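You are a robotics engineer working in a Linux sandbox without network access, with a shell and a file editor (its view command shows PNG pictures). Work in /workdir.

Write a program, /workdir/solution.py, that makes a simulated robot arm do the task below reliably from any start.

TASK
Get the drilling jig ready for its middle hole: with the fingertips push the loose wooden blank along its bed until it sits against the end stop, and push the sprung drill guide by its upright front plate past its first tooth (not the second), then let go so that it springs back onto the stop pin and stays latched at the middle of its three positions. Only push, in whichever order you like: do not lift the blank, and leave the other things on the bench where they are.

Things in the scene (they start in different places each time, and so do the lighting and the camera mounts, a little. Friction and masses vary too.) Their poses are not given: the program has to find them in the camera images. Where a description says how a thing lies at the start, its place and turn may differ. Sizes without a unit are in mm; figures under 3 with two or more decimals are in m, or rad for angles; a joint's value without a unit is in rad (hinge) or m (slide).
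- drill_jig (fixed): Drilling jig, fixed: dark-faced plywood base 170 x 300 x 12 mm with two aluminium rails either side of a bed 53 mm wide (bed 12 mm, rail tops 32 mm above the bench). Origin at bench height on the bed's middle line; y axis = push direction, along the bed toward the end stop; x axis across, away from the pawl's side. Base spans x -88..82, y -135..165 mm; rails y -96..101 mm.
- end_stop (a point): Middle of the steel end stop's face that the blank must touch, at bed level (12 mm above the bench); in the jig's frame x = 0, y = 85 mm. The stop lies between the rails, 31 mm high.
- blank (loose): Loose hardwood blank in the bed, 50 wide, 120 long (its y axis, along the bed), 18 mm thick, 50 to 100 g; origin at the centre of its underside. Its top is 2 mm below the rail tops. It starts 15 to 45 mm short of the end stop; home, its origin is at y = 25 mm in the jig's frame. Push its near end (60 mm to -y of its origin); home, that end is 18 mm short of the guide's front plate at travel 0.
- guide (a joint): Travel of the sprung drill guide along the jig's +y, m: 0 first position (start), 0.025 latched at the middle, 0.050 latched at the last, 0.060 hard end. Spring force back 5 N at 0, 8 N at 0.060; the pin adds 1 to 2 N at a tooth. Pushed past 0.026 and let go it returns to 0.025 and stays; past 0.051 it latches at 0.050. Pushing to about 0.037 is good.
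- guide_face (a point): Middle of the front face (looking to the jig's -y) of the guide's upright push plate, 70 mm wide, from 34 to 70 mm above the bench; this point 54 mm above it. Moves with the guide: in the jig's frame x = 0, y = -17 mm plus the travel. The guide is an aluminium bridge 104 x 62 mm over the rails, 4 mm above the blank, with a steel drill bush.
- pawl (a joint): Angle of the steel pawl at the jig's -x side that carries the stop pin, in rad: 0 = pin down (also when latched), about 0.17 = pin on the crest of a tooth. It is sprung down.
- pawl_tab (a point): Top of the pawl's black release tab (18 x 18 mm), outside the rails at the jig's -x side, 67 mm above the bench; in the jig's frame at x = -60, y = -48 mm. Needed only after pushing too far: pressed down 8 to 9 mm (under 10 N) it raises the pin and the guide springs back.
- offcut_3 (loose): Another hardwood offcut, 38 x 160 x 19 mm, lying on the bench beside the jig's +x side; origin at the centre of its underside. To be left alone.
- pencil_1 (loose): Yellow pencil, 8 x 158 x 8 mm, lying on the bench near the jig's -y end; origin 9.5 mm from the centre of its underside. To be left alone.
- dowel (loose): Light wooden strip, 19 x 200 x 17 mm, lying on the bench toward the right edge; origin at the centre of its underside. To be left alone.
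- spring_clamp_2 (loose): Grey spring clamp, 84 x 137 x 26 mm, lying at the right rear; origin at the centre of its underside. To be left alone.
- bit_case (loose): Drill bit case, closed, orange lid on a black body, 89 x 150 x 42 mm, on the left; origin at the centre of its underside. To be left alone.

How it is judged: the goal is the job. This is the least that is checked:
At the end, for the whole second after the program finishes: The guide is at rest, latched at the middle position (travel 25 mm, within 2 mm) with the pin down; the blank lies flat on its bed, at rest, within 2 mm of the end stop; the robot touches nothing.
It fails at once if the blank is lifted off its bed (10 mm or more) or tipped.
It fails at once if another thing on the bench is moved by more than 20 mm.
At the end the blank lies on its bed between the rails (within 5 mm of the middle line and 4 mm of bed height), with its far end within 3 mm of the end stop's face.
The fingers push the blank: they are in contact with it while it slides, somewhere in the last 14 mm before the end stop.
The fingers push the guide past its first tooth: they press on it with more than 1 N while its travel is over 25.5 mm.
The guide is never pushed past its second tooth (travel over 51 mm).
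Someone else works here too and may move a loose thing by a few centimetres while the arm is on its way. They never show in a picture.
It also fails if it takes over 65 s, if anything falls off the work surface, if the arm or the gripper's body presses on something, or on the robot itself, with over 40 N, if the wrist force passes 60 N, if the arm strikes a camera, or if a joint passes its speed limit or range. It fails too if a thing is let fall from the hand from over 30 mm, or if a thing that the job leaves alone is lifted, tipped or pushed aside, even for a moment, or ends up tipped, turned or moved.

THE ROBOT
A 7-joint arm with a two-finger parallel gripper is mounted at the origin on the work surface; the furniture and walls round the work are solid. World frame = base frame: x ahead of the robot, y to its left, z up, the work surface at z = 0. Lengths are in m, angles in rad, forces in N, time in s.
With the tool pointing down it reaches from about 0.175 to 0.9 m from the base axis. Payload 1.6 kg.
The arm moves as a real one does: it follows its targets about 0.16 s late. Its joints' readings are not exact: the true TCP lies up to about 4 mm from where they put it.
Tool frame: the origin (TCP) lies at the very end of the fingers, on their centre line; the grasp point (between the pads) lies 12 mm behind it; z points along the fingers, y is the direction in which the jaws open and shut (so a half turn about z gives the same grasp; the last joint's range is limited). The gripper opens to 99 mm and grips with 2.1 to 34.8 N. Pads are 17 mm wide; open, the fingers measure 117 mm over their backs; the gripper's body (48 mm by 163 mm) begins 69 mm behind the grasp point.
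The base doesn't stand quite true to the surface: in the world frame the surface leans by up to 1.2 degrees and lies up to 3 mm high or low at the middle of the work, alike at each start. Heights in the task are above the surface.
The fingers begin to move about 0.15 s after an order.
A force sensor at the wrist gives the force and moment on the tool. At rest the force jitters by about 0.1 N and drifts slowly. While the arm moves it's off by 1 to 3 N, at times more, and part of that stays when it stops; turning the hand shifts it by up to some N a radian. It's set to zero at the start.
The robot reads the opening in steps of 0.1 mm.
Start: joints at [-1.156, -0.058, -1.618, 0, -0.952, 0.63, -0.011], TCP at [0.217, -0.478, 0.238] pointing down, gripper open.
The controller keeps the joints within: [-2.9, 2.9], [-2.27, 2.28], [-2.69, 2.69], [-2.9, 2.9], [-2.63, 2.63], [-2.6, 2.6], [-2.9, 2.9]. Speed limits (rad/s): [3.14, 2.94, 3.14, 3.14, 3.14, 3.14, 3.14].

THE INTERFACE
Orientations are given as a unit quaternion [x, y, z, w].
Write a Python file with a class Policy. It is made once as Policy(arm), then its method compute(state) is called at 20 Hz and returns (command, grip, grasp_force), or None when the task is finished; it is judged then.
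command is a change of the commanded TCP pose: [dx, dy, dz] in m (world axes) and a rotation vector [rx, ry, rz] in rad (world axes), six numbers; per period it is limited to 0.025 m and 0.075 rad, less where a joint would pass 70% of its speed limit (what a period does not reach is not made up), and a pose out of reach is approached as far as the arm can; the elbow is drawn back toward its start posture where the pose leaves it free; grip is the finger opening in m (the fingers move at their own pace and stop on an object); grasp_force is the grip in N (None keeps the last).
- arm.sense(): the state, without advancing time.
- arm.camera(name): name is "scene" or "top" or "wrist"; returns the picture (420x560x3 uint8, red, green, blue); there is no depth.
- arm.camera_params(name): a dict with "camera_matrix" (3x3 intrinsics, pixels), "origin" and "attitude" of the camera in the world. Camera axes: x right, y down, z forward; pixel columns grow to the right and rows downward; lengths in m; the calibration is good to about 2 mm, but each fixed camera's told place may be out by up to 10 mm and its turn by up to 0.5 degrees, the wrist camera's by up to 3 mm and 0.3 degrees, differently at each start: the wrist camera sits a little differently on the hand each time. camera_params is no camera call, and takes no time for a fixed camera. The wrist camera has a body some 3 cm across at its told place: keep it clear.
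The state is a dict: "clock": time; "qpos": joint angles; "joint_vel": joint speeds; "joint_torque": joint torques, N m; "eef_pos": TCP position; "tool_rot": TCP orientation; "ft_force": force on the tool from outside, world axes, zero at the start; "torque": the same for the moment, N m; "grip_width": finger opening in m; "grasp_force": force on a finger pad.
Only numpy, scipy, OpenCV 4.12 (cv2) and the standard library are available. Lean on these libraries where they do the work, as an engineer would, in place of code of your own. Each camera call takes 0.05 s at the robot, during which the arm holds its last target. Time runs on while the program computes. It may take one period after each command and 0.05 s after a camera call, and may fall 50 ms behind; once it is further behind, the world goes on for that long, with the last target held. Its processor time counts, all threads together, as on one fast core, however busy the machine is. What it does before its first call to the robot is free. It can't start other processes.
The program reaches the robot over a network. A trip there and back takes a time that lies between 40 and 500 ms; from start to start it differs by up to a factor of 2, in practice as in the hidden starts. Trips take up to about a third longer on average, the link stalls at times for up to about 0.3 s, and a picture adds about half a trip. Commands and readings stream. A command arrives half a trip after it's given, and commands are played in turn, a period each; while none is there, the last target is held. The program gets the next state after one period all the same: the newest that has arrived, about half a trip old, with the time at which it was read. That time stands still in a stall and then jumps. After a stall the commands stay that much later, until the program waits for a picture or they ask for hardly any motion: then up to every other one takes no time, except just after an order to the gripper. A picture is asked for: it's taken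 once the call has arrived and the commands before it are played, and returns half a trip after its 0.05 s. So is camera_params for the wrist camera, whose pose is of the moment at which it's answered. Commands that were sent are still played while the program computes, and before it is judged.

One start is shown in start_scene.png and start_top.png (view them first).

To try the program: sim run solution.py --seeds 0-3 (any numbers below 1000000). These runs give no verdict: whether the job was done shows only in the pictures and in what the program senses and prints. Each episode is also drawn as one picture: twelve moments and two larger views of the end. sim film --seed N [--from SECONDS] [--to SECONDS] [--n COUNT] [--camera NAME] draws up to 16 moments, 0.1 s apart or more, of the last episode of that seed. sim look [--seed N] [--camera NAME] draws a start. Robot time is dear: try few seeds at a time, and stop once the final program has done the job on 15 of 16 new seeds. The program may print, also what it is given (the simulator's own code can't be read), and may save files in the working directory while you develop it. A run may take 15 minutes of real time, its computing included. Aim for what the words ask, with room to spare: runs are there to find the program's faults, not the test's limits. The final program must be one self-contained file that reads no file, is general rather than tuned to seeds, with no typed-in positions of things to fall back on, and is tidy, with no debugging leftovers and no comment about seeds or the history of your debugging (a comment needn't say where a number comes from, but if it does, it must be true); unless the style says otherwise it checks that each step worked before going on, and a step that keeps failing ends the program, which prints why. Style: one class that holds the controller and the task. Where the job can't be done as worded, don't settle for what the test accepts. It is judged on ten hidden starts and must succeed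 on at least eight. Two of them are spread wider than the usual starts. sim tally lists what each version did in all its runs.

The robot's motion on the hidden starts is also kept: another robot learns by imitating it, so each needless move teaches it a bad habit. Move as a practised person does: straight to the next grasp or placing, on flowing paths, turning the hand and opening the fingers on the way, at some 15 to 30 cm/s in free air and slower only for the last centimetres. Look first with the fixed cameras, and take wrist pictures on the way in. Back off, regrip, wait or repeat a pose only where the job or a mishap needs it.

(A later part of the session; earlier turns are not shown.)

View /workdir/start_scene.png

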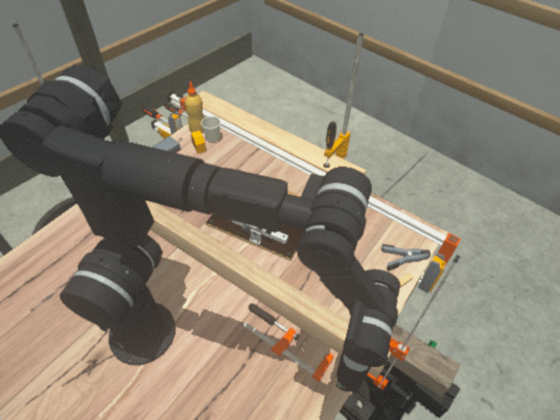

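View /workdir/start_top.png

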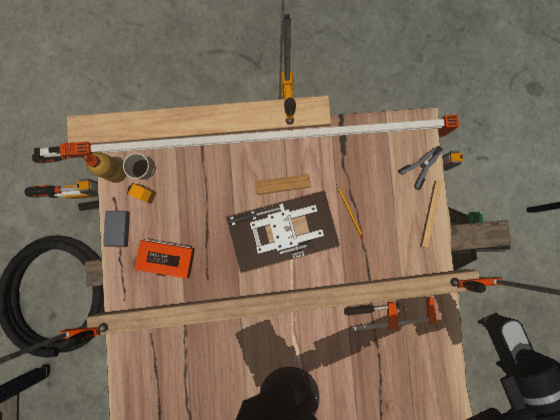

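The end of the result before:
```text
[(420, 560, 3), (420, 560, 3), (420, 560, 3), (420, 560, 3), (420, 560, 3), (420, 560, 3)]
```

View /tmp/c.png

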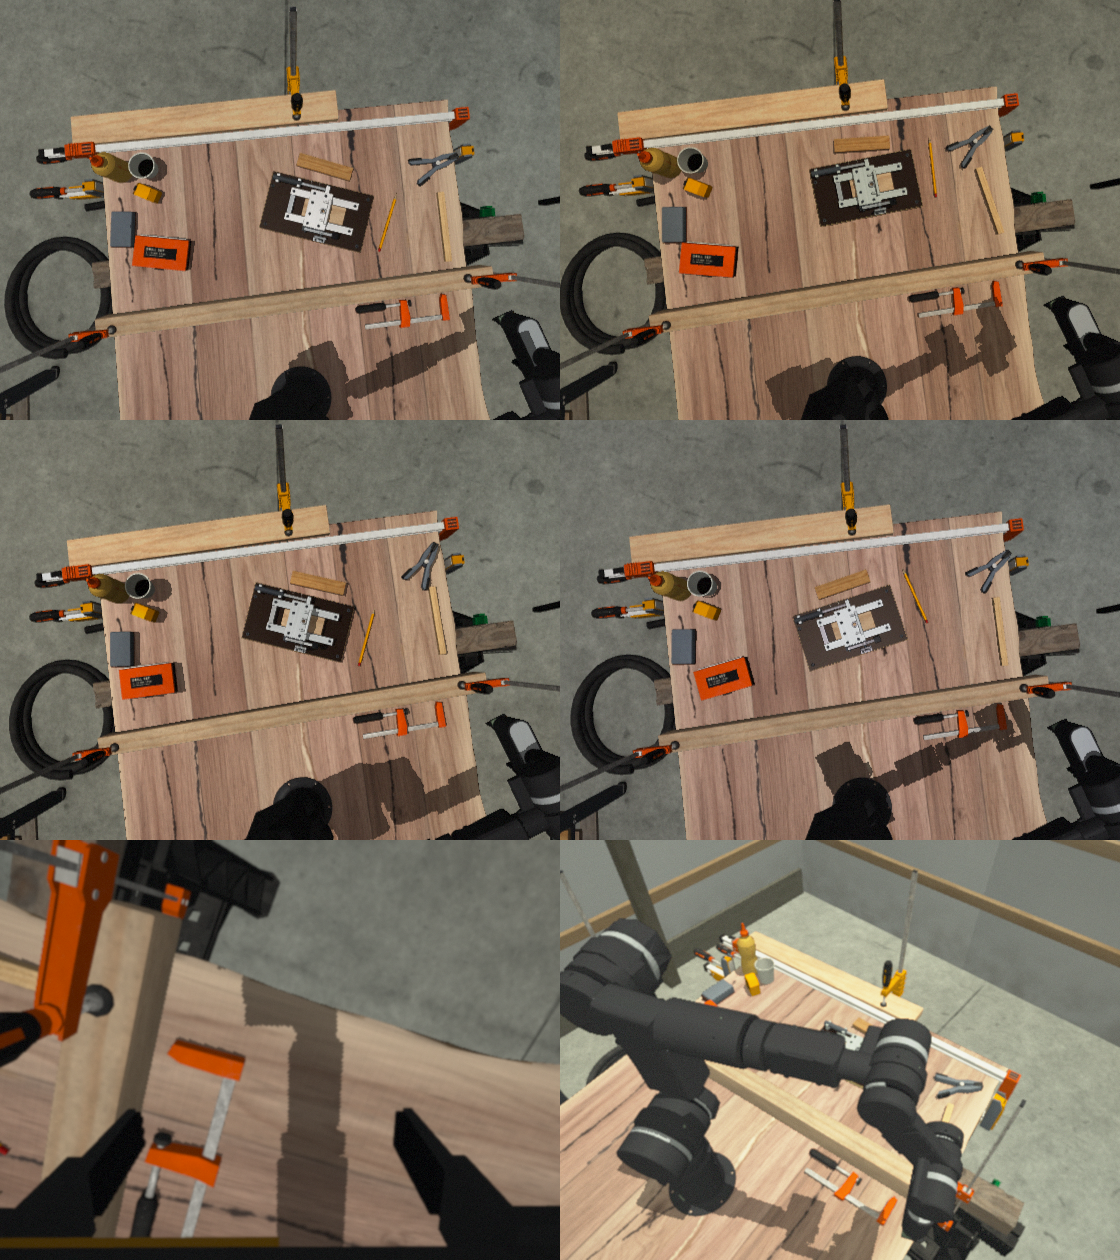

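```bash
cd /workdir; mkdir -p dev; cat > dev/probe0.py <<'E'
import numpy as np, pickle, time, os
class Policy:
    def __init__(s, arm):
        s.arm=arm; s.n=0
        st=arm.sense(); print(st)
        d={'st':st}
        for c in ['top','scene','wrist']:
            d[c]=(arm.camera(c),arm.camera_params(c)); print(c,d[c][1], arm.sense()['clock'])
        pickle.dump(d,open('/workdir/dev/p0_%d.pkl'%len(os.listdir('/workdir/dev')),'wb'))
    def compute(s,st):
        s.n+=1
        print(st['clock'],st['ft_force'])
        if s.n>4: return None
        return np.zeros(6),0.099,None
E
sim run dev/probe0.py --seeds 0; ls dev pics
```

```text
seed 0: ran (2.8 s)
  peaks (forces smoothed over 0.04 s; joint_speed as a share of its limit): {'wrist_N': 0.02, 'joint_speed': 0.0}
  printed:
    {'clock': 0.0, 'qpos': array([-1.15630057e+00, -5.75907751e-02, -1.61771649e+00,  6.21966031e-05,
           -9.51957418e-01,  6.29817602e-01, -1.12981200e-02]), 'joint_vel': array([-0.00131128, -0.0006455 , -0.0014583 , -0.00019953,  0.00086926,
            0.00208991,  0.00055485]), 'joint_torque': array([-4.26689010e-02, -1.99362940e+01,  2.24055313e+01, -5.51139572e-01,
            1.54150395e+00, -2.01708933e-02,  1.98600621e-02]), 'eef_pos': array([ 0.21683137, -0.47800131,  0.23845168]), 'tool_rot': array([ 5.41735853e-01,  8.40548774e-01,  1.10852516e-04, -1.11386531e-04]), 'ft_force': array([0., 0., 0.]), 'torque': array([-0.0014155 , -0.0009156 , -0.00212914]), 'grasp_force': 0.0, 'grip_width': 0.099064}
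    top {'camera_matrix': array([[477.6118935 ,   0.        , 294.60322538],
           [  0.        , 477.6118935 , 208.18922347],
           [  0.        ,   0.        ,   1.        ]]), 'origin': array([0.46075348, 0.0043024 , 1.38472344]), 'attitude': array([-0.70662174,  0.70701323, -0.01543733,  0.02407704])} 0.2417
    scene {'camera_matrix': array([[429.25846471,   0.        , 274.37654243],
           [  0.        , 429.25846471, 201.70205624],
           [  0.        ,   0.        ,   1.        ]]), 'origin': array([-0.10157916, -0.57979356,  1.08361446]), 'attitude': array([ 0.8515815 , -0.40168414,  0.12318049, -0.31350497])} 0.6
    wrist {'camera_matrix': array([[411.25828523,   0.        , 279.21194192],
           [  0.        , 411.25828523, 206.06579455],
           [  0.        ,   0.        ,   1.        ]]), 'origin': array([ 0.24347335, -0.54799665,  0.38708673]), 'attitude': array([-0.20973527,  0.96746001,  0.13839568, -0.02964599])} 1.1
    1.1 [-0.01114294 -0.02876843 -0.02020502]
    1.15 [ 0.02357868 -0.03439665 -0.03132534]
    1.2 [ 0.04809197  0.0193835  -0.06737976]
    1.2333 [-0.03059395 -0.0952172  -0.08001444]
    1.3 [ 0.04639761 -0.07893174 -0.01385682]
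seed 0 drawn, picture: /workdir/pics/film_1_0.png
1 run
dev:
p0_1.pkl
probe0.py

pics:
film_1_0.png
look_1.png
look_2.png
look_3.png
look_4.png
look_5.png
look_6.png
```

View /workdir/pics/film_1_0.png

```bash
cd /workdir; cat > dev/a.py <<'E'
import pickle,numpy as np,cv2
from scipy.spatial.transform import Rotation as R
np.set_printoptions(precision=4,suppress=True)
d=pickle.load(open('dev/p0_1.pkl','rb'))
st=d['st'];Rt=R.from_quat(st['tool_rot']);print(Rt.as_matrix())
c=d['wrist'][1]
print(Rt.inv().apply(c['origin']-st['eef_pos']));print((Rt.inv()*R.from_quat(c['attitude'])).as_matrix())
def ray(n,u,v):
    c=d[n][1];return c['origin'],R.from_quat(c['attitude']).apply(np.linalg.solve(c['camera_matrix'],[u,v,1]))
def bp(n,u,v,z):
    o,r=ray(n,u,v);return o+r*(z-o[2])/r[2]
for p in [(275,172),(373,197),(361,252),(260,225)]:print(bp('top',*p,0.012))
print('beam',bp('top',110,322,.05),bp('top',470,278,.05))
cv2.imwrite('/tmp/c.png',np.hstack([cv2.resize(d['top'][0][180:420,340:560,::-1],None,fx=3,fy=3,interpolation=cv2.INTER_CUBIC),cv2.resize(d['scene'][0][180:420,300:520,::-1],None,fx=3,fy=3,interpolation=cv2.INTER_CUBIC)]))
E
python3 dev/a.py
```

View /tmp/c.png

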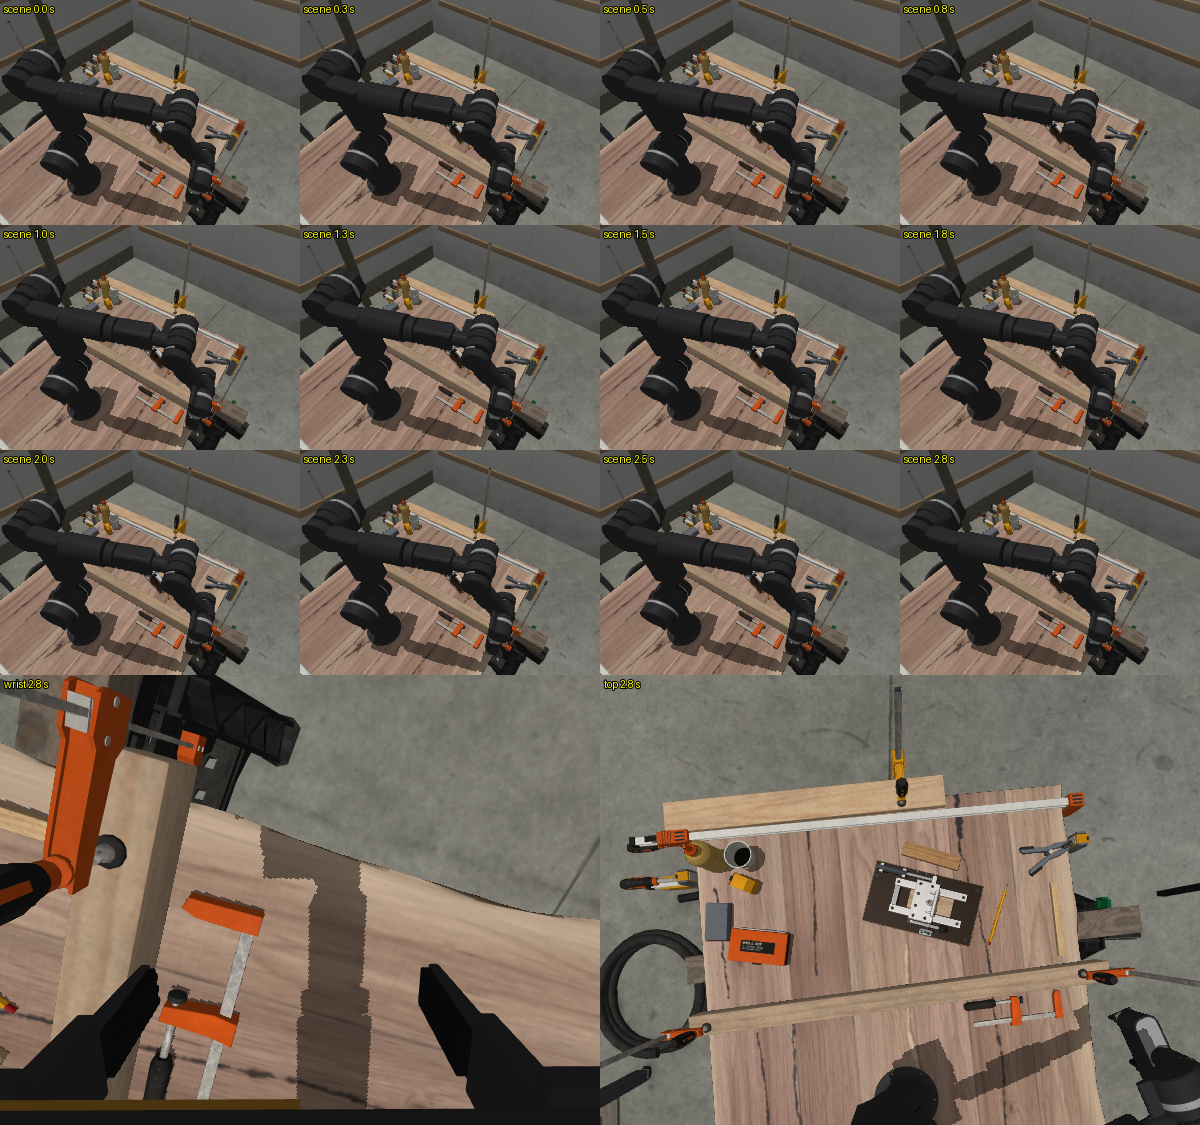

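```text
[[-0.413   0.9107 -0.0001]
 [ 0.9107  0.413   0.0003]
 [ 0.0003  0.0001 -1.    ]]
[-0.0747 -0.0046 -0.1487]
[[-0.0011  0.96    0.2799]
 [-1.     -0.0012  0.0003]
 [ 0.0006 -0.2799  0.96  ]]
[0.6425 0.0778 0.012 ]
[ 0.5696 -0.2045  0.012 ]
[ 0.4119 -0.1688  0.012 ]
[0.4892 0.1206 0.012 ]
beam [0.2195 0.533  0.05  ] [ 0.3417 -0.4642  0.05  ]
```

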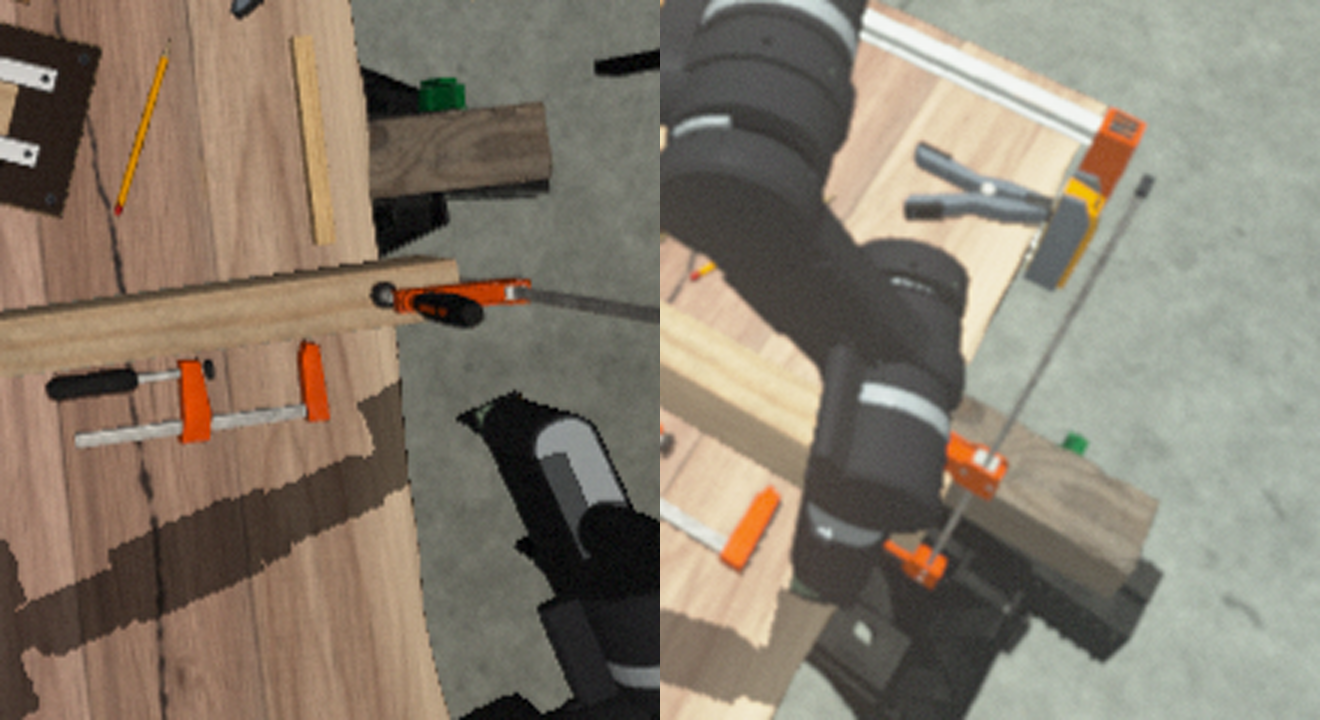

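```bash
cd /workdir; for s in 4 5 6 7 8 9 10 11 12 13 14 15; do sim look --seed $s --camera top >/dev/null; done; cat > dev/topfind.py <<'E'
import numpy as np,cv2
from scipy.spatial.transform import Rotation as R
CELL=0.004
def template(yaw,n=91):
    s=4
    g=(np.arange(n*s)-(n*s-1)/2)*CELL/s
    X,Y=np.meshgrid(g,g)
    c,sn=np.cos(yaw),np.sin(yaw)
    x=(c*X+sn*Y)*1e3;y=(-sn*X+c*Y)*1e3
    box=lambda a,b,c,d:(x>a)&(x<b)&(y>c)&(y<d)
    t=np.zeros(X.shape,np.float32)
    base=box(-88,82,-135,165)
    t[base]=-0.4
    t[box(-25,25,-65,55)]=0
    t[box(-45,-26.5,-96,101)|box(26.5,45,-96,101)|box(-52,52,-17,45)|box(-27,27,85,97)]=1
    t[base]-=t[base].mean()
    t=cv2.resize(t,(n,n),interpolation=cv2.INTER_AREA)
    return t/np.linalg.norm(t), cv2.resize(base.astype(np.float32),(n,n),interpolation=cv2.INTER_AREA)
YAWS=np.radians(np.arange(-180,180,5))
T=[template(a) for a in YAWS]
def find(img,cp):
    K=cp['camera_matrix'];Rc=R.from_quat(cp['attitude']).as_matrix();o=cp['origin']
    x0,y0=0.1,-0.65
    H=K@Rc.T@np.array([[CELL,0,x0-o[0]],[0,CELL,y0-o[1]],[0,0,0.03-o[2]]])
    m=cv2.warpPerspective(img[...,2].astype(np.float32),H,(220,325),flags=cv2.INTER_LINEAR|cv2.WARP_INVERSE_MAP)
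    out=[]
    for a,(t,b) in zip(YAWS,T):
        r=cv2.matchTemplate(m,t,cv2.TM_CCORR)
        _,v,_,l=cv2.minMaxLoc(r)
        p=m[l[1]:l[1]+91,l[0]:l[0]+91];p=p-(p*b).sum()/b.sum()
        out.append((v,v/np.sqrt((p*p*b).sum()),a,x0+(l[0]+45)*CELL,y0+(l[1]+45)*CELL))
    return np.array(out)
if __name__=='__main__':
    import pickle,time
    np.set_printoptions(precision=3,suppress=True)
    cp=pickle.load(open('dev/p0_1.pkl','rb'))['top'][1]
    ims=[]
    for i in [1,2,3,4]+list(range(7,19)):
        img=cv2.imread(f'pics/look_{i}.png')[...,::-1]
        t=time.time();o=find(img,cp);t=time.time()-t
        b=o[o[:,0].argmax()]
        far=o[np.cos(o[:,2]-b[2])<0.8]
        print(i,b,far[far[:,0].argmax()],t)
        ims.append(cv2.resize(img[130:290,210:400,::-1],None,fx=1.7,fy=1.7))
    cv2.imwrite('/tmp/c.png',np.vstack([np.hstack(ims[i:i+4]) for i in range(0,16,4)]))
E
python3 dev/topfind.py
```

View /tmp/c.png

```text
1 [3350.707    0.876   -0.262    0.528   -0.058] [2805.547    0.737    2.88     0.536   -0.03 ] 0.08695578575134277
2 [2528.353    0.848    0.175    0.604   -0.026] [2021.969    0.68    -2.967    0.6      0.002] 0.06766772270202637
3 [2931.839    0.841   -0.262    0.556   -0.002] [2368.214    0.68     2.88     0.564    0.026] 0.06782913208007812
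4 [2944.583    0.873    0.349    0.548    0.022] [2463.958    0.734   -2.793    0.54     0.046] 0.07792043685913086
7 [3095.373    0.858   -0.262    0.508    0.13 ] [2597.905    0.721    2.88     0.516    0.158] 0.06769585609436035
8 [2914.956    0.868   -0.087    0.564    0.006] [2400.251    0.715    3.054    0.564    0.034] 0.06847071647644043
9 [2219.246    0.845    0.349    0.484    0.182] [1803.611    0.689   -2.793    0.476    0.206] 0.06758451461791992
10 [2639.376    0.847   -0.175    0.524   -0.002] [2248.766    0.732    2.967    0.524    0.014] 0.06855654716491699
11 [3091.7      0.875    0.349    0.484    0.106] [2591.628    0.737   -2.793    0.476    0.134] 0.06685948371887207
12 [2863.554    0.865    0.087    0.592   -0.062] [2330.126    0.706   -3.054    0.588   -0.034] 0.06769537925720215
13 [3164.361    0.872    0.262    0.516   -0.006] [2775.818    0.767   -2.88     0.508    0.018] 0.06632184982299805
14 [2829.381    0.83    -0.349    0.496   -0.074] [2326.658    0.686    2.793    0.504   -0.05 ] 0.06640934944152832
15 [2892.714    0.846   -0.262    0.524    0.07 ] [2399.796    0.702    2.88     0.528    0.094] 0.06989121437072754
16 [3198.955    0.878   -0.087    0.56    -0.022] [2698.747    0.744    3.054    0.56     0.002] 0.07613277435302734
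17 [3183.473    0.852    0.524    0.5      0.118] [2587.074    0.696   -2.618    0.488    0.138] 0.06437993049621582
18 [2405.818    0.85    -0.262    0.512   -0.098] [1955.339    0.694    2.88     0.52    -0.074] 0.06447100639343262
```

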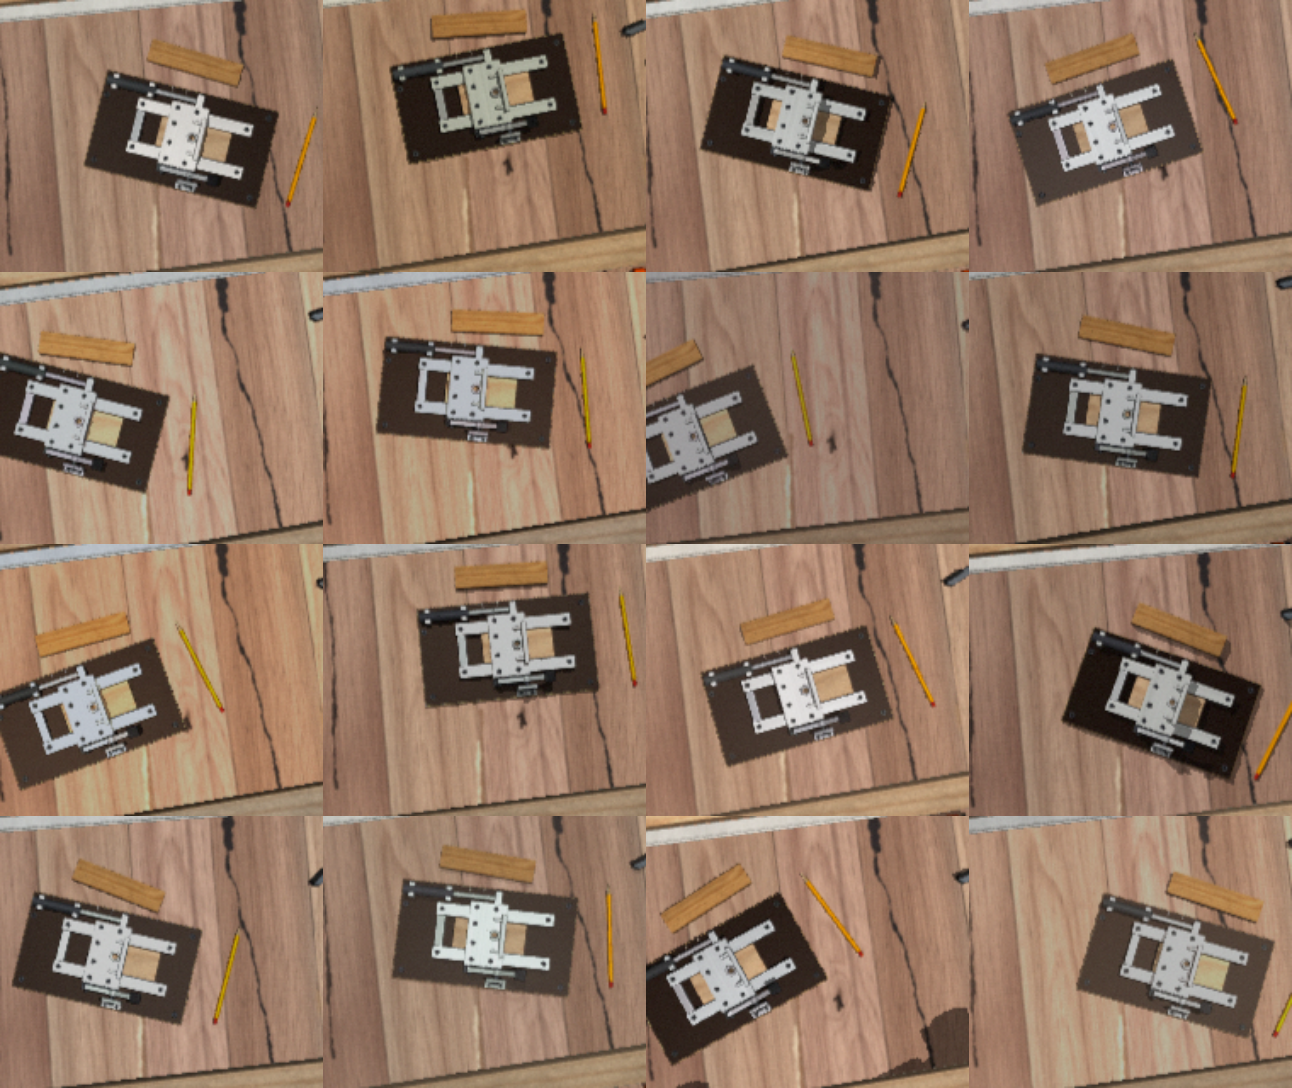

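```bash
cd /workdir; (sed '/^if __name__/,$d' dev/topfind.py; cat <<'E'
import pickle,os
def mj(u): return u**3*(10-15*u+6*u*u)
class Policy:
    def __init__(s, arm):
        s.arm=arm; s.log=[]; s.pics=[]; s.grip=0.099
        s.st=arm.sense(); s.p=s.st['eef_pos'].copy(); s.R=R.from_quat(s.st['tool_rot'])
        s.g=s.run()
    def compute(s,st):
        s.st=st
        try: p,r=next(s.g)
        except StopIteration:
            pickle.dump((s.log,s.pics),open('/workdir/dev/p1_%d.pkl'%len(os.listdir('/workdir/dev')),'wb')); return None
        c=np.r_[p-s.p,(r*s.R.inv()).as_rotvec()]; s.p,s.R=p,r
        s.log.append((st,p,r.as_quat()))
        return c,s.grip,15.
    def move(s,p,r,T,ctrl=None):
        p0,r0=s.p,s.R; n=int(T*20); rv=(r*r0.inv()).as_rotvec()
        if ctrl is None: ctrl=(p0+p)/2
        for i in range(1,n+1):
            u=mj(i/n); yield (1-u)**2*p0+2*u*(1-u)*ctrl+u*u*p, R.from_rotvec(rv*u)*r0
    def wait(s,n):
        for i in range(n): yield s.p,s.R
    def pic(s,names=('wrist',)):
        yield from s.wait(8)
        for n in names:
            im=s.arm.camera(n); cp=s.arm.camera_params(n); s.pics.append((n,im,cp,s.arm.sense()))
    def run(s):
        yield from s.pic(('top','wrist'))
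        o=find(*s.pics[0][1:3]); b=o[o[:,0].argmax()]; print(b)
        J=R.from_euler('z',b[2]); O=np.array([b[3],b[4],0])
        W=lambda x,y,z:O+J.apply([x,y,z])
        down=J*R.from_matrix([[0,1,0],[1,0,0],[0,0,-1]])
        tilt=lambda a:down*R.from_euler('y',a,degrees=True)
        yield from s.move(W(0,-0.12,0.13),tilt(0),3,s.p+[0.06,0.18,0.03]); yield from s.pic()
        yield from s.move(W(0,0.03,0.12),tilt(0),1.5); yield from s.pic()
        yield from s.move(W(0,0.12,0.12),tilt(0),1.2); yield from s.pic()
        s.grip=0
        yield from s.move(W(0,-0.11,0.10),tilt(15),2); yield from s.pic(('wrist','scene','top'))
        yield from s.move(W(-0.04,-0.11,0.10),tilt(15),1); yield from s.pic()
        yield from s.move(W(0,-0.03,0.10),tilt(15),1); yield from s.pic()
E
) > dev/probe1.py; sim run dev/probe1.py --seeds 0; ls dev
```

```text
seed 0: ran (18.76 s, 0.05 s of it while the program computed)
  peaks (forces smoothed over 0.04 s; joint_speed as a share of its limit): {'wrist_N': 0.42, 'joint_speed': 0.32}
  printed:
    [ 3.34873096e+03  8.75624478e-01 -2.61799388e-01  5.28000000e-01
     -5.80000000e-02]
seed 0 drawn, picture: /workdir/pics/film_2_0.png
1 run
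a.py
p0_1.pkl
p1_5.pkl
probe0.py
probe1.py
topfind.py
```

```bash
cd /workdir; python3 -c "
import pickle,cv2,numpy as np
log,pics=pickle.load(open('dev/p1_5.pkl','rb'))
I=[p[1][...,::-1] for p in pics[2:]]
I.append(I[0]*0)
cv2.imwrite('/tmp/c.png',np.vstack([np.hstack(I[i:i+3]) for i in (0,3,6)]))"
```

View /tmp/c.png

View /workdir/pics/film_2_0.png

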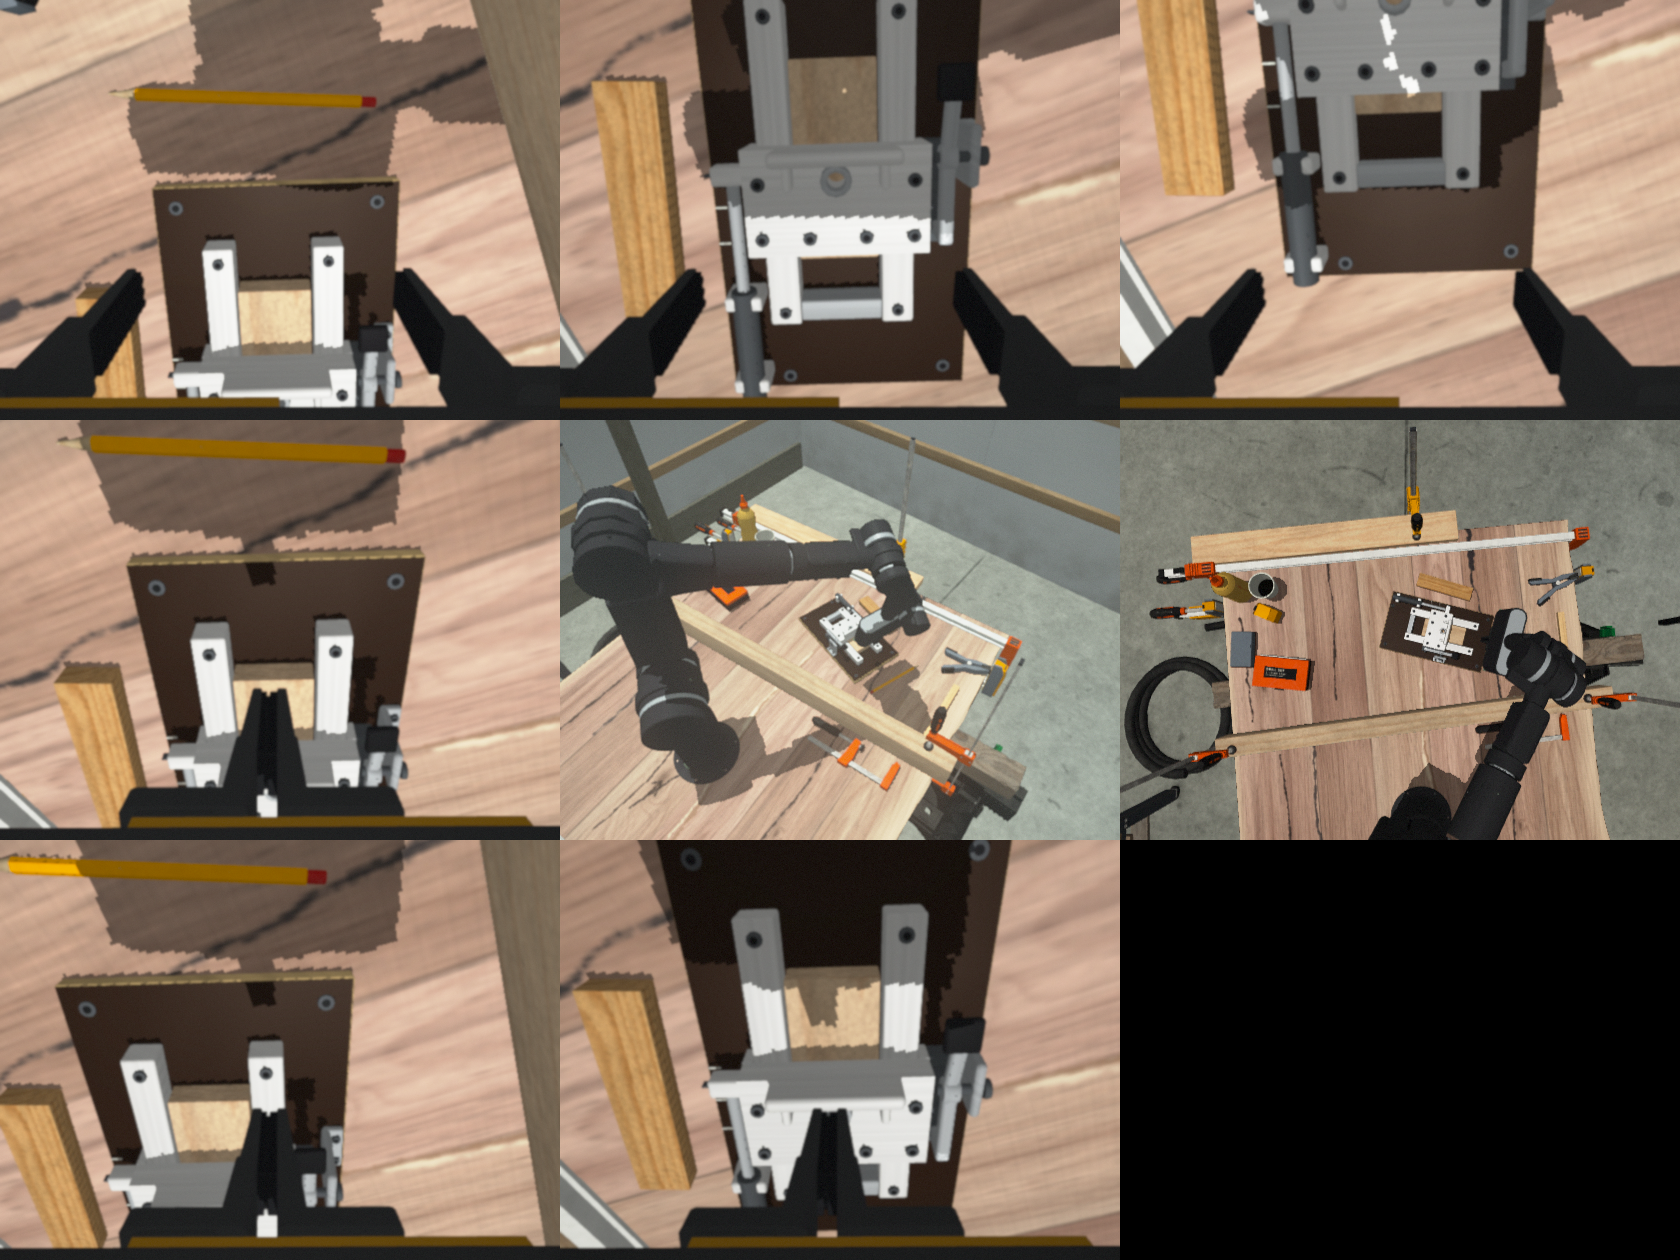

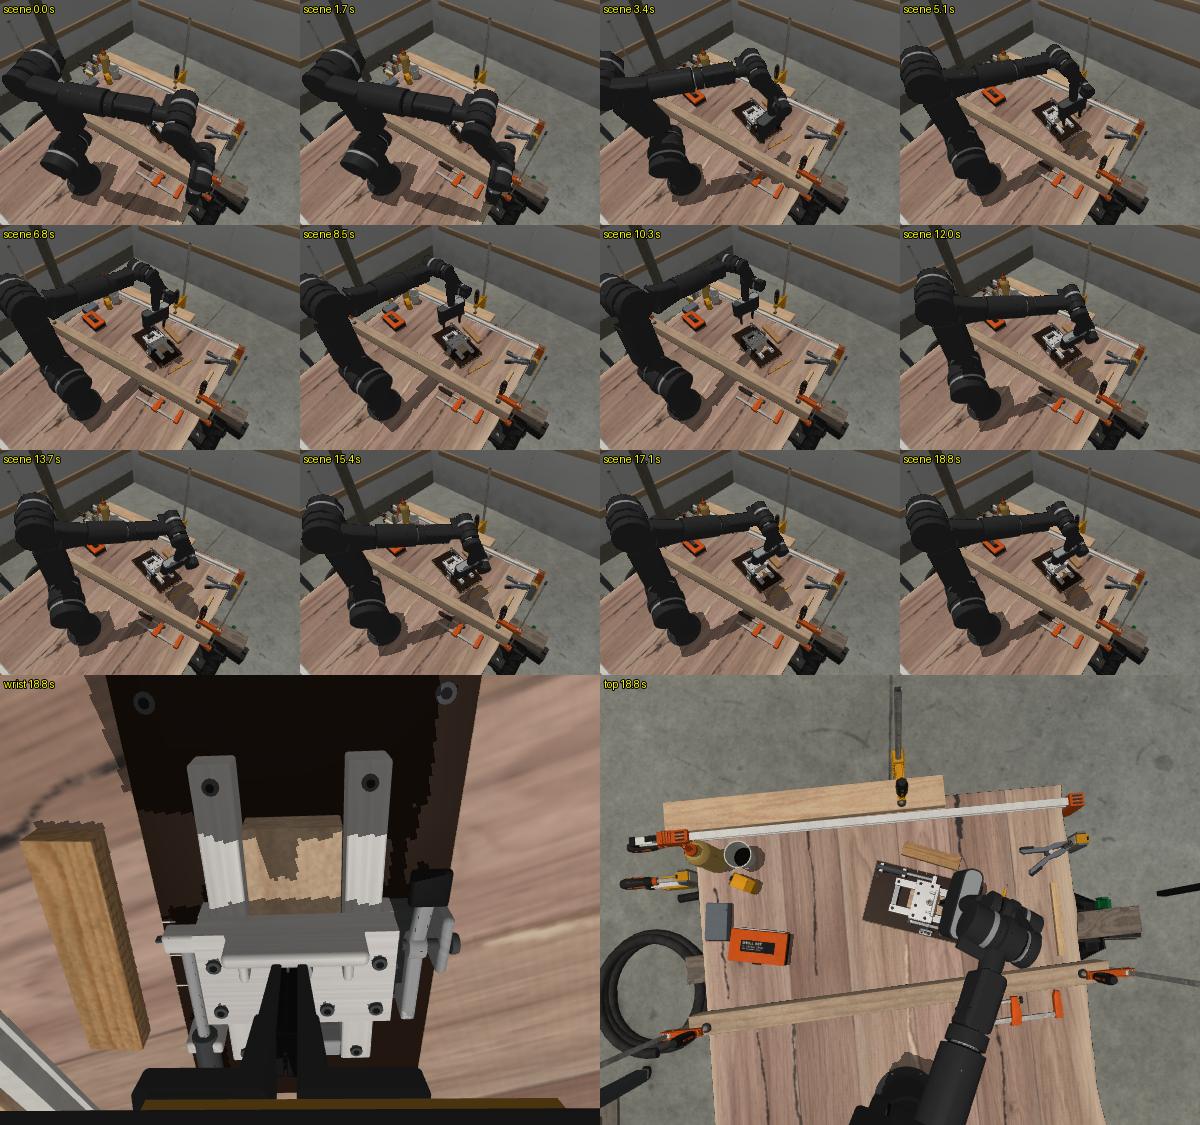

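```bash
cd /workdir; cat > dev/a.py <<'E'
import pickle,numpy as np,cv2
from scipy.spatial.transform import Rotation as R
np.set_printoptions(precision=4,suppress=True,linewidth=160)
log,pics=pickle.load(open('dev/p1_5.pkl','rb'))
for n,im,c,st in pics:
    if n!='wrist':continue
    Rt=R.from_quat(st['tool_rot'])
    print(Rt.inv().apply(c['origin']-st['eef_pos']),(Rt.inv()*R.from_quat(c['attitude'])).as_rotvec(),st['eef_pos'],st['qpos'],st['grip_width'])
for st,p,q in log[::3]: print(round(st['clock'],2),(p-st['eef_pos'])*1e3,st['ft_force'].round(1),st['grip_width'])
g=lambda i:(255*(i/255.)**0.6).astype(np.uint8)
cv2.imwrite('/tmp/c.png',cv2.resize(g(pics[5][1][100:420,100:460,::-1]),None,fx=4,fy=4,interpolation=cv2.INTER_CUBIC))
cv2.imwrite('/tmp/d.png',cv2.resize(g(pics[3][1][:,100:460,::-1]),None,fx=3,fy=3,interpolation=cv2.INTER_CUBIC))
E
python3 dev/a.py
```

View /tmp/c.png

View /tmp/d.png

```text
[-0.0747 -0.0046 -0.1486] [-0.2231  0.2224 -1.5605] [ 0.2168 -0.478   0.2385] [-1.1563 -0.0576 -1.6177  0.0001 -0.952   0.6298 -0.0113] 0.098942
[-0.0747 -0.0046 -0.1486] [-0.2231  0.2224 -1.5605] [ 0.497  -0.174   0.1301] [-0.3479  0.0144 -1.7602 -0.0003 -0.8692  0.4979  1.4848] 0.098942
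[-0.0747 -0.0046 -0.1486] [-0.2231  0.2224 -1.5605] [ 0.5358 -0.0292  0.12  ] [-0.0653  0.0493 -1.7457 -0.0005 -0.8529  0.4938  1.7675] 0.098942
[-0.0747 -0.0046 -0.1486] [-0.2231  0.2224 -1.5604] [0.5591 0.0578 0.12  ] [ 0.0926  0.1132 -1.6806 -0.0001 -0.8331  0.5148  1.9253] 0.098942
[-0.0747 -0.0046 -0.1486] [-0.2231  0.2224 -1.5605] [ 0.4995 -0.1643  0.1   ] [-0.5213  0.0839 -1.7706  0.2582 -0.8572  0.5058  1.2479] 0.000488
[-0.0747 -0.0046 -0.1486] [-0.2231  0.2224 -1.5605] [ 0.4609 -0.154   0.1   ] [-0.5433 -0.0139 -1.8672  0.2563 -0.8928  0.4764  1.2275] 0.000488
[-0.0747 -0.0046 -0.1486] [-0.2231  0.2224 -1.5605] [ 0.5203 -0.0872  0.1   ] [-0.3747  0.0559 -1.8007  0.2681 -0.8538  0.4701  1.3871] 0.000488
0.0 [0. 0. 0.] [0. 0. 0.] 0.099064
0.06 [ 0.0003 -0.0004 -0.0016] [0.1 0.  0. ] 0.099064
0.2 [-0.0009  0.0034 -0.0075] [-0.1 -0.  -0.1] 0.099064
1.23 [0.0397 0.1331 0.0077] [-0.  -0.1 -0.1] 0.098942
1.4 [0.6124 1.8351 0.2885] [ 0. -0. -0.] 0.098942
1.55 [2.3612 6.9042 1.0543] [ 0.  -0.1 -0. ] 0.098942
1.7 [ 5.6462 16.3055  1.806 ] [-0.  -0.1 -0.1] 0.098942
1.85 [10.3768 27.5663  3.0601] [ 0.2 -0.2 -0.4] 0.098942
2.01 [16.4074 39.1876  3.4731] [-0.1 -0.2 -0.3] 0.098942
2.15 [24.6239 52.7294  2.1966] [-0.6  0.3 -0.5] 0.098942
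2.3 [34.0166 63.7354 -1.0663] [-0.3  0.6  0.3] 0.098942
2.45 [44.3229 72.0727 -6.6999] [-0.3  0.5 -0.3] 0.098942
2.6 [ 54.8845  77.2245 -14.079 ] [-0.4 -0.9 -0.3] 0.098942
2.76 [ 63.6611  77.4621 -22.167 ] [ 1.   1.  -0.9] 0.098942
2.9 [ 72.6444  77.479  -30.478 ] [ 0.5 -0.7  0.4] 0.098942
3.04 [ 79.2418  74.2758 -37.6387] [0.1 0.1 1. ] 0.098942
3.21 [ 77.3075  64.1556 -40.9184] [-0.  -0.9  0. ] 0.098942
3.35 [ 75.3062  56.762  -42.6209] [ 0.1 -1.4  0.1] 0.098942
3.5 [ 67.8056  46.2558 -39.3113] [ 1.2  0.3 -0.9] 0.098942
3.66 [ 54.7854  34.422  -32.5292] [ 0.1 -0.6 -0.7] 0.098942
3.79 [ 43.3449  25.569  -25.9951] [ 0.8 -0.9  0. ] 0.098942
3.96 [ 26.7249  14.4637 -15.7303] [ 0.6  0.2 -0.4] 0.098942
4.1 [14.9205  7.2053 -8.299 ] [ 1.  -0.7 -0.3] 0.098942
4.25 [ 5.903   2.6827 -3.2523] [ 1.2 -0.8  0.2] 0.098942
4.4 [ 1.6991  0.768  -1.026 ] [ 0.3 -0.4 -0.4] 0.098942
4.53 [ 0.5126  0.3959 -0.5864] [ 0.8 -0.4 -0.2] 0.098942
5.26 [ 0.3153  1.3618 -0.134 ] [ 0.5 -0.6 -0.1] 0.098942
5.42 [ 2.2264  8.5057 -0.6188] [ 0.5 -0.6 -0.1] 0.098942
5.58 [ 6.1566 23.3971 -1.6668] [ 0.4 -0.7 -0.1] 0.098942
5.72 [10.962  42.7675 -3.2024] [ 1.3 -1.3  0.3] 0.098942
5.88 [15.4737 59.3498 -4.124 ] [ 1.  -1.3  0.2] 0.098942
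6.01 [18.6733 70.5006 -4.8463] [ 0.9 -0.2  0.2] 0.098942
6.17 [17.5214 67.0934 -5.2286] [ 0.3 -0.9  1. ] 0.098942
6.33 [15.2085 55.9739 -3.9427] [ 0.  -0.9  0.7] 0.098942
6.47 [10.4919 38.0736 -2.5723] [ 0.4 -0.2  0.1] 0.098942
6.63 [ 4.8991 18.5574 -1.226 ] [ 0.7 -0.2 -0.2] 0.098942
6.78 [ 1.8275  7.0654 -0.3338] [ 0.5 -0.4 -0.3] 0.098942
6.91 [ 0.5319  2.1912 -0.0162] [0.5 0.  0.3] 0.098942
7.08 [ 0.1175  0.8783 -0.1128] [ 0.6 -0.5 -0.1] 0.098942
7.77 [ 0.7954  3.2825 -0.0402] [ 0.9 -0.4 -0.2] 0.098942
7.92 [ 3.5025 13.3874 -0.0417] [ 0.9 -0.3 -0.2] 0.098942
8.06 [ 7.8503 29.4779 -0.0589] [ 1.  -0.4 -0.3] 0.098942
8.22 [11.7185 44.0015 -0.1356] [ 0.2 -0.6  0.2] 0.098942
8.37 [13.2623 50.1173 -0.153 ] [ 0.4 -1.6 -0.3] 0.098942
8.52 [11.8283 44.8403 -0.0692] [ 0.3 -0.2 -0. ] 0.098942
8.66 [ 8.319 31.643  0.056] [ 0.7 -1.6 -0.7] 0.098942
8.82 [ 3.8514 14.6977  0.1867] [ 0.7  0.1 -0.7] 0.098942
8.97 [1.2346 4.6733 0.2134] [ 0.4 -1.   0.3] 0.098942
9.11 [0.3283 1.221  0.0762] [ 0.4 -0.7 -0.2] 0.098942
9.87 [-0.088  -0.1748 -0.0663] [ 0.7 -0.8 -0.1] 0.098942
10.02 [-0.9779 -3.497  -0.3643] [ 0.6 -0.9  0.1] 0.098942
10.17 [ -3.4718 -12.7997  -1.2019] [ 0.6 -0.8  0.1] 0.098698
10.3 [ -8.0104 -28.3907  -2.6491] [ 1.  -0.7  0.2] 0.07198
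10.46 [-12.5395 -45.5798  -3.9513] [ 1.1  0.3 -0.6] 0.030012
10.62 [-16.7004 -61.6244  -5.574 ] [ 1.2 -0.5 -0. ] 0.0017079999999999999
10.78 [-19.8731 -73.2093  -6.751 ] [ 0.1 -0.8  0.5] 0.000488
10.92 [-21.9367 -80.8121  -7.5966] [ 1.6 -0.6 -0.3] 0.000488
11.07 [-21.7857 -80.0987  -7.7223] [ 1.3 -0.3 -0.6] 0.000488
11.22 [-19.3129 -70.6794  -6.971 ] [0.8 0.  0.1] 0.000488
11.36 [-16.8797 -60.2984  -6.3648] [ 0.5 -1.1  0.2] 0.000488
11.53 [-10.8442 -40.2946  -4.014 ] [ 0.4 -0.7 -0.5] 0.000488
11.67 [ -6.244  -23.895   -2.2112] [ 0.7 -1.2  0.4] 0.000488
11.81 [ -2.5911 -10.5275  -0.9243] [ 0.5 -0.8  0.3] 0.000488
11.97 [-0.7399 -2.8586 -0.2247] [ 1.  -0.6 -0.1] 0.000488
12.11 [-0.2291 -0.7956 -0.0809] [ 0.9 -0.5  0.2] 0.000488
13.47 [-0.3431  0.1947 -0.0337] [ 0.8 -0.3  0.2] 0.000488
13.62 [-4.0166  1.181  -0.0325] [ 0.8 -0.2  0.2] 0.000488
13.78 [-12.2708   3.3997  -0.0243] [ 0.9 -0.1  0.3] 0.000488
13.93 [-21.9045   6.1106   0.0203] [ 0.7 -0.6  0.4] 0.000488
14.07 [-26.1155   7.0364   0.2758] [1.  0.  0.5] 0.000488
14.22 [-21.9884   5.7368  -0.1076] [ 0.9 -0.1  0.2] 0.000488
14.38 [-12.4641   3.2318  -0.5163] [ 0.9 -1.1  0.4] 0.000488
14.52 [-5.4251  1.4876 -0.5966] [ 0.8 -0.2  0.6] 0.000488
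14.66 [-1.5464  0.5163 -0.4407] [ 0.6 -0.5 -0.1] 0.000488
14.82 [-0.3383  0.2903  0.021 ] [ 0.8 -0.4  0.1] 0.000488
15.52 [ 3.4037  3.9935 -0.0262] [ 0.7 -0.7  0.2] 0.000488
15.68 [13.9262 15.8566 -0.0284] [ 0.9 -0.6  0.3] 0.000488
15.82 [29.0511 32.2859  0.0702] [ 0.5 -0.7  0.1] 0.000488
15.97 [38.5554 43.3531  0.0155] [ 0.5 -0.4 -0.1] 0.000488
16.12 [36.9082 41.9582 -0.1185] [ 1.  -0.7  0.6] 0.000488
16.27 [24.6176 27.9793  0.0594] [ 1.1 -0.9  0.1] 0.000488
16.4 [12.2532 13.7902  0.2645] [ 0.1 -0.9  0.4] 0.000488
16.57 [2.835  2.9938 0.3575] [ 0.8 -0.3  0.1] 0.000488
16.73 [0.6945 0.8365 0.0814] [ 0.6 -0.1 -0.1] 0.000488
```

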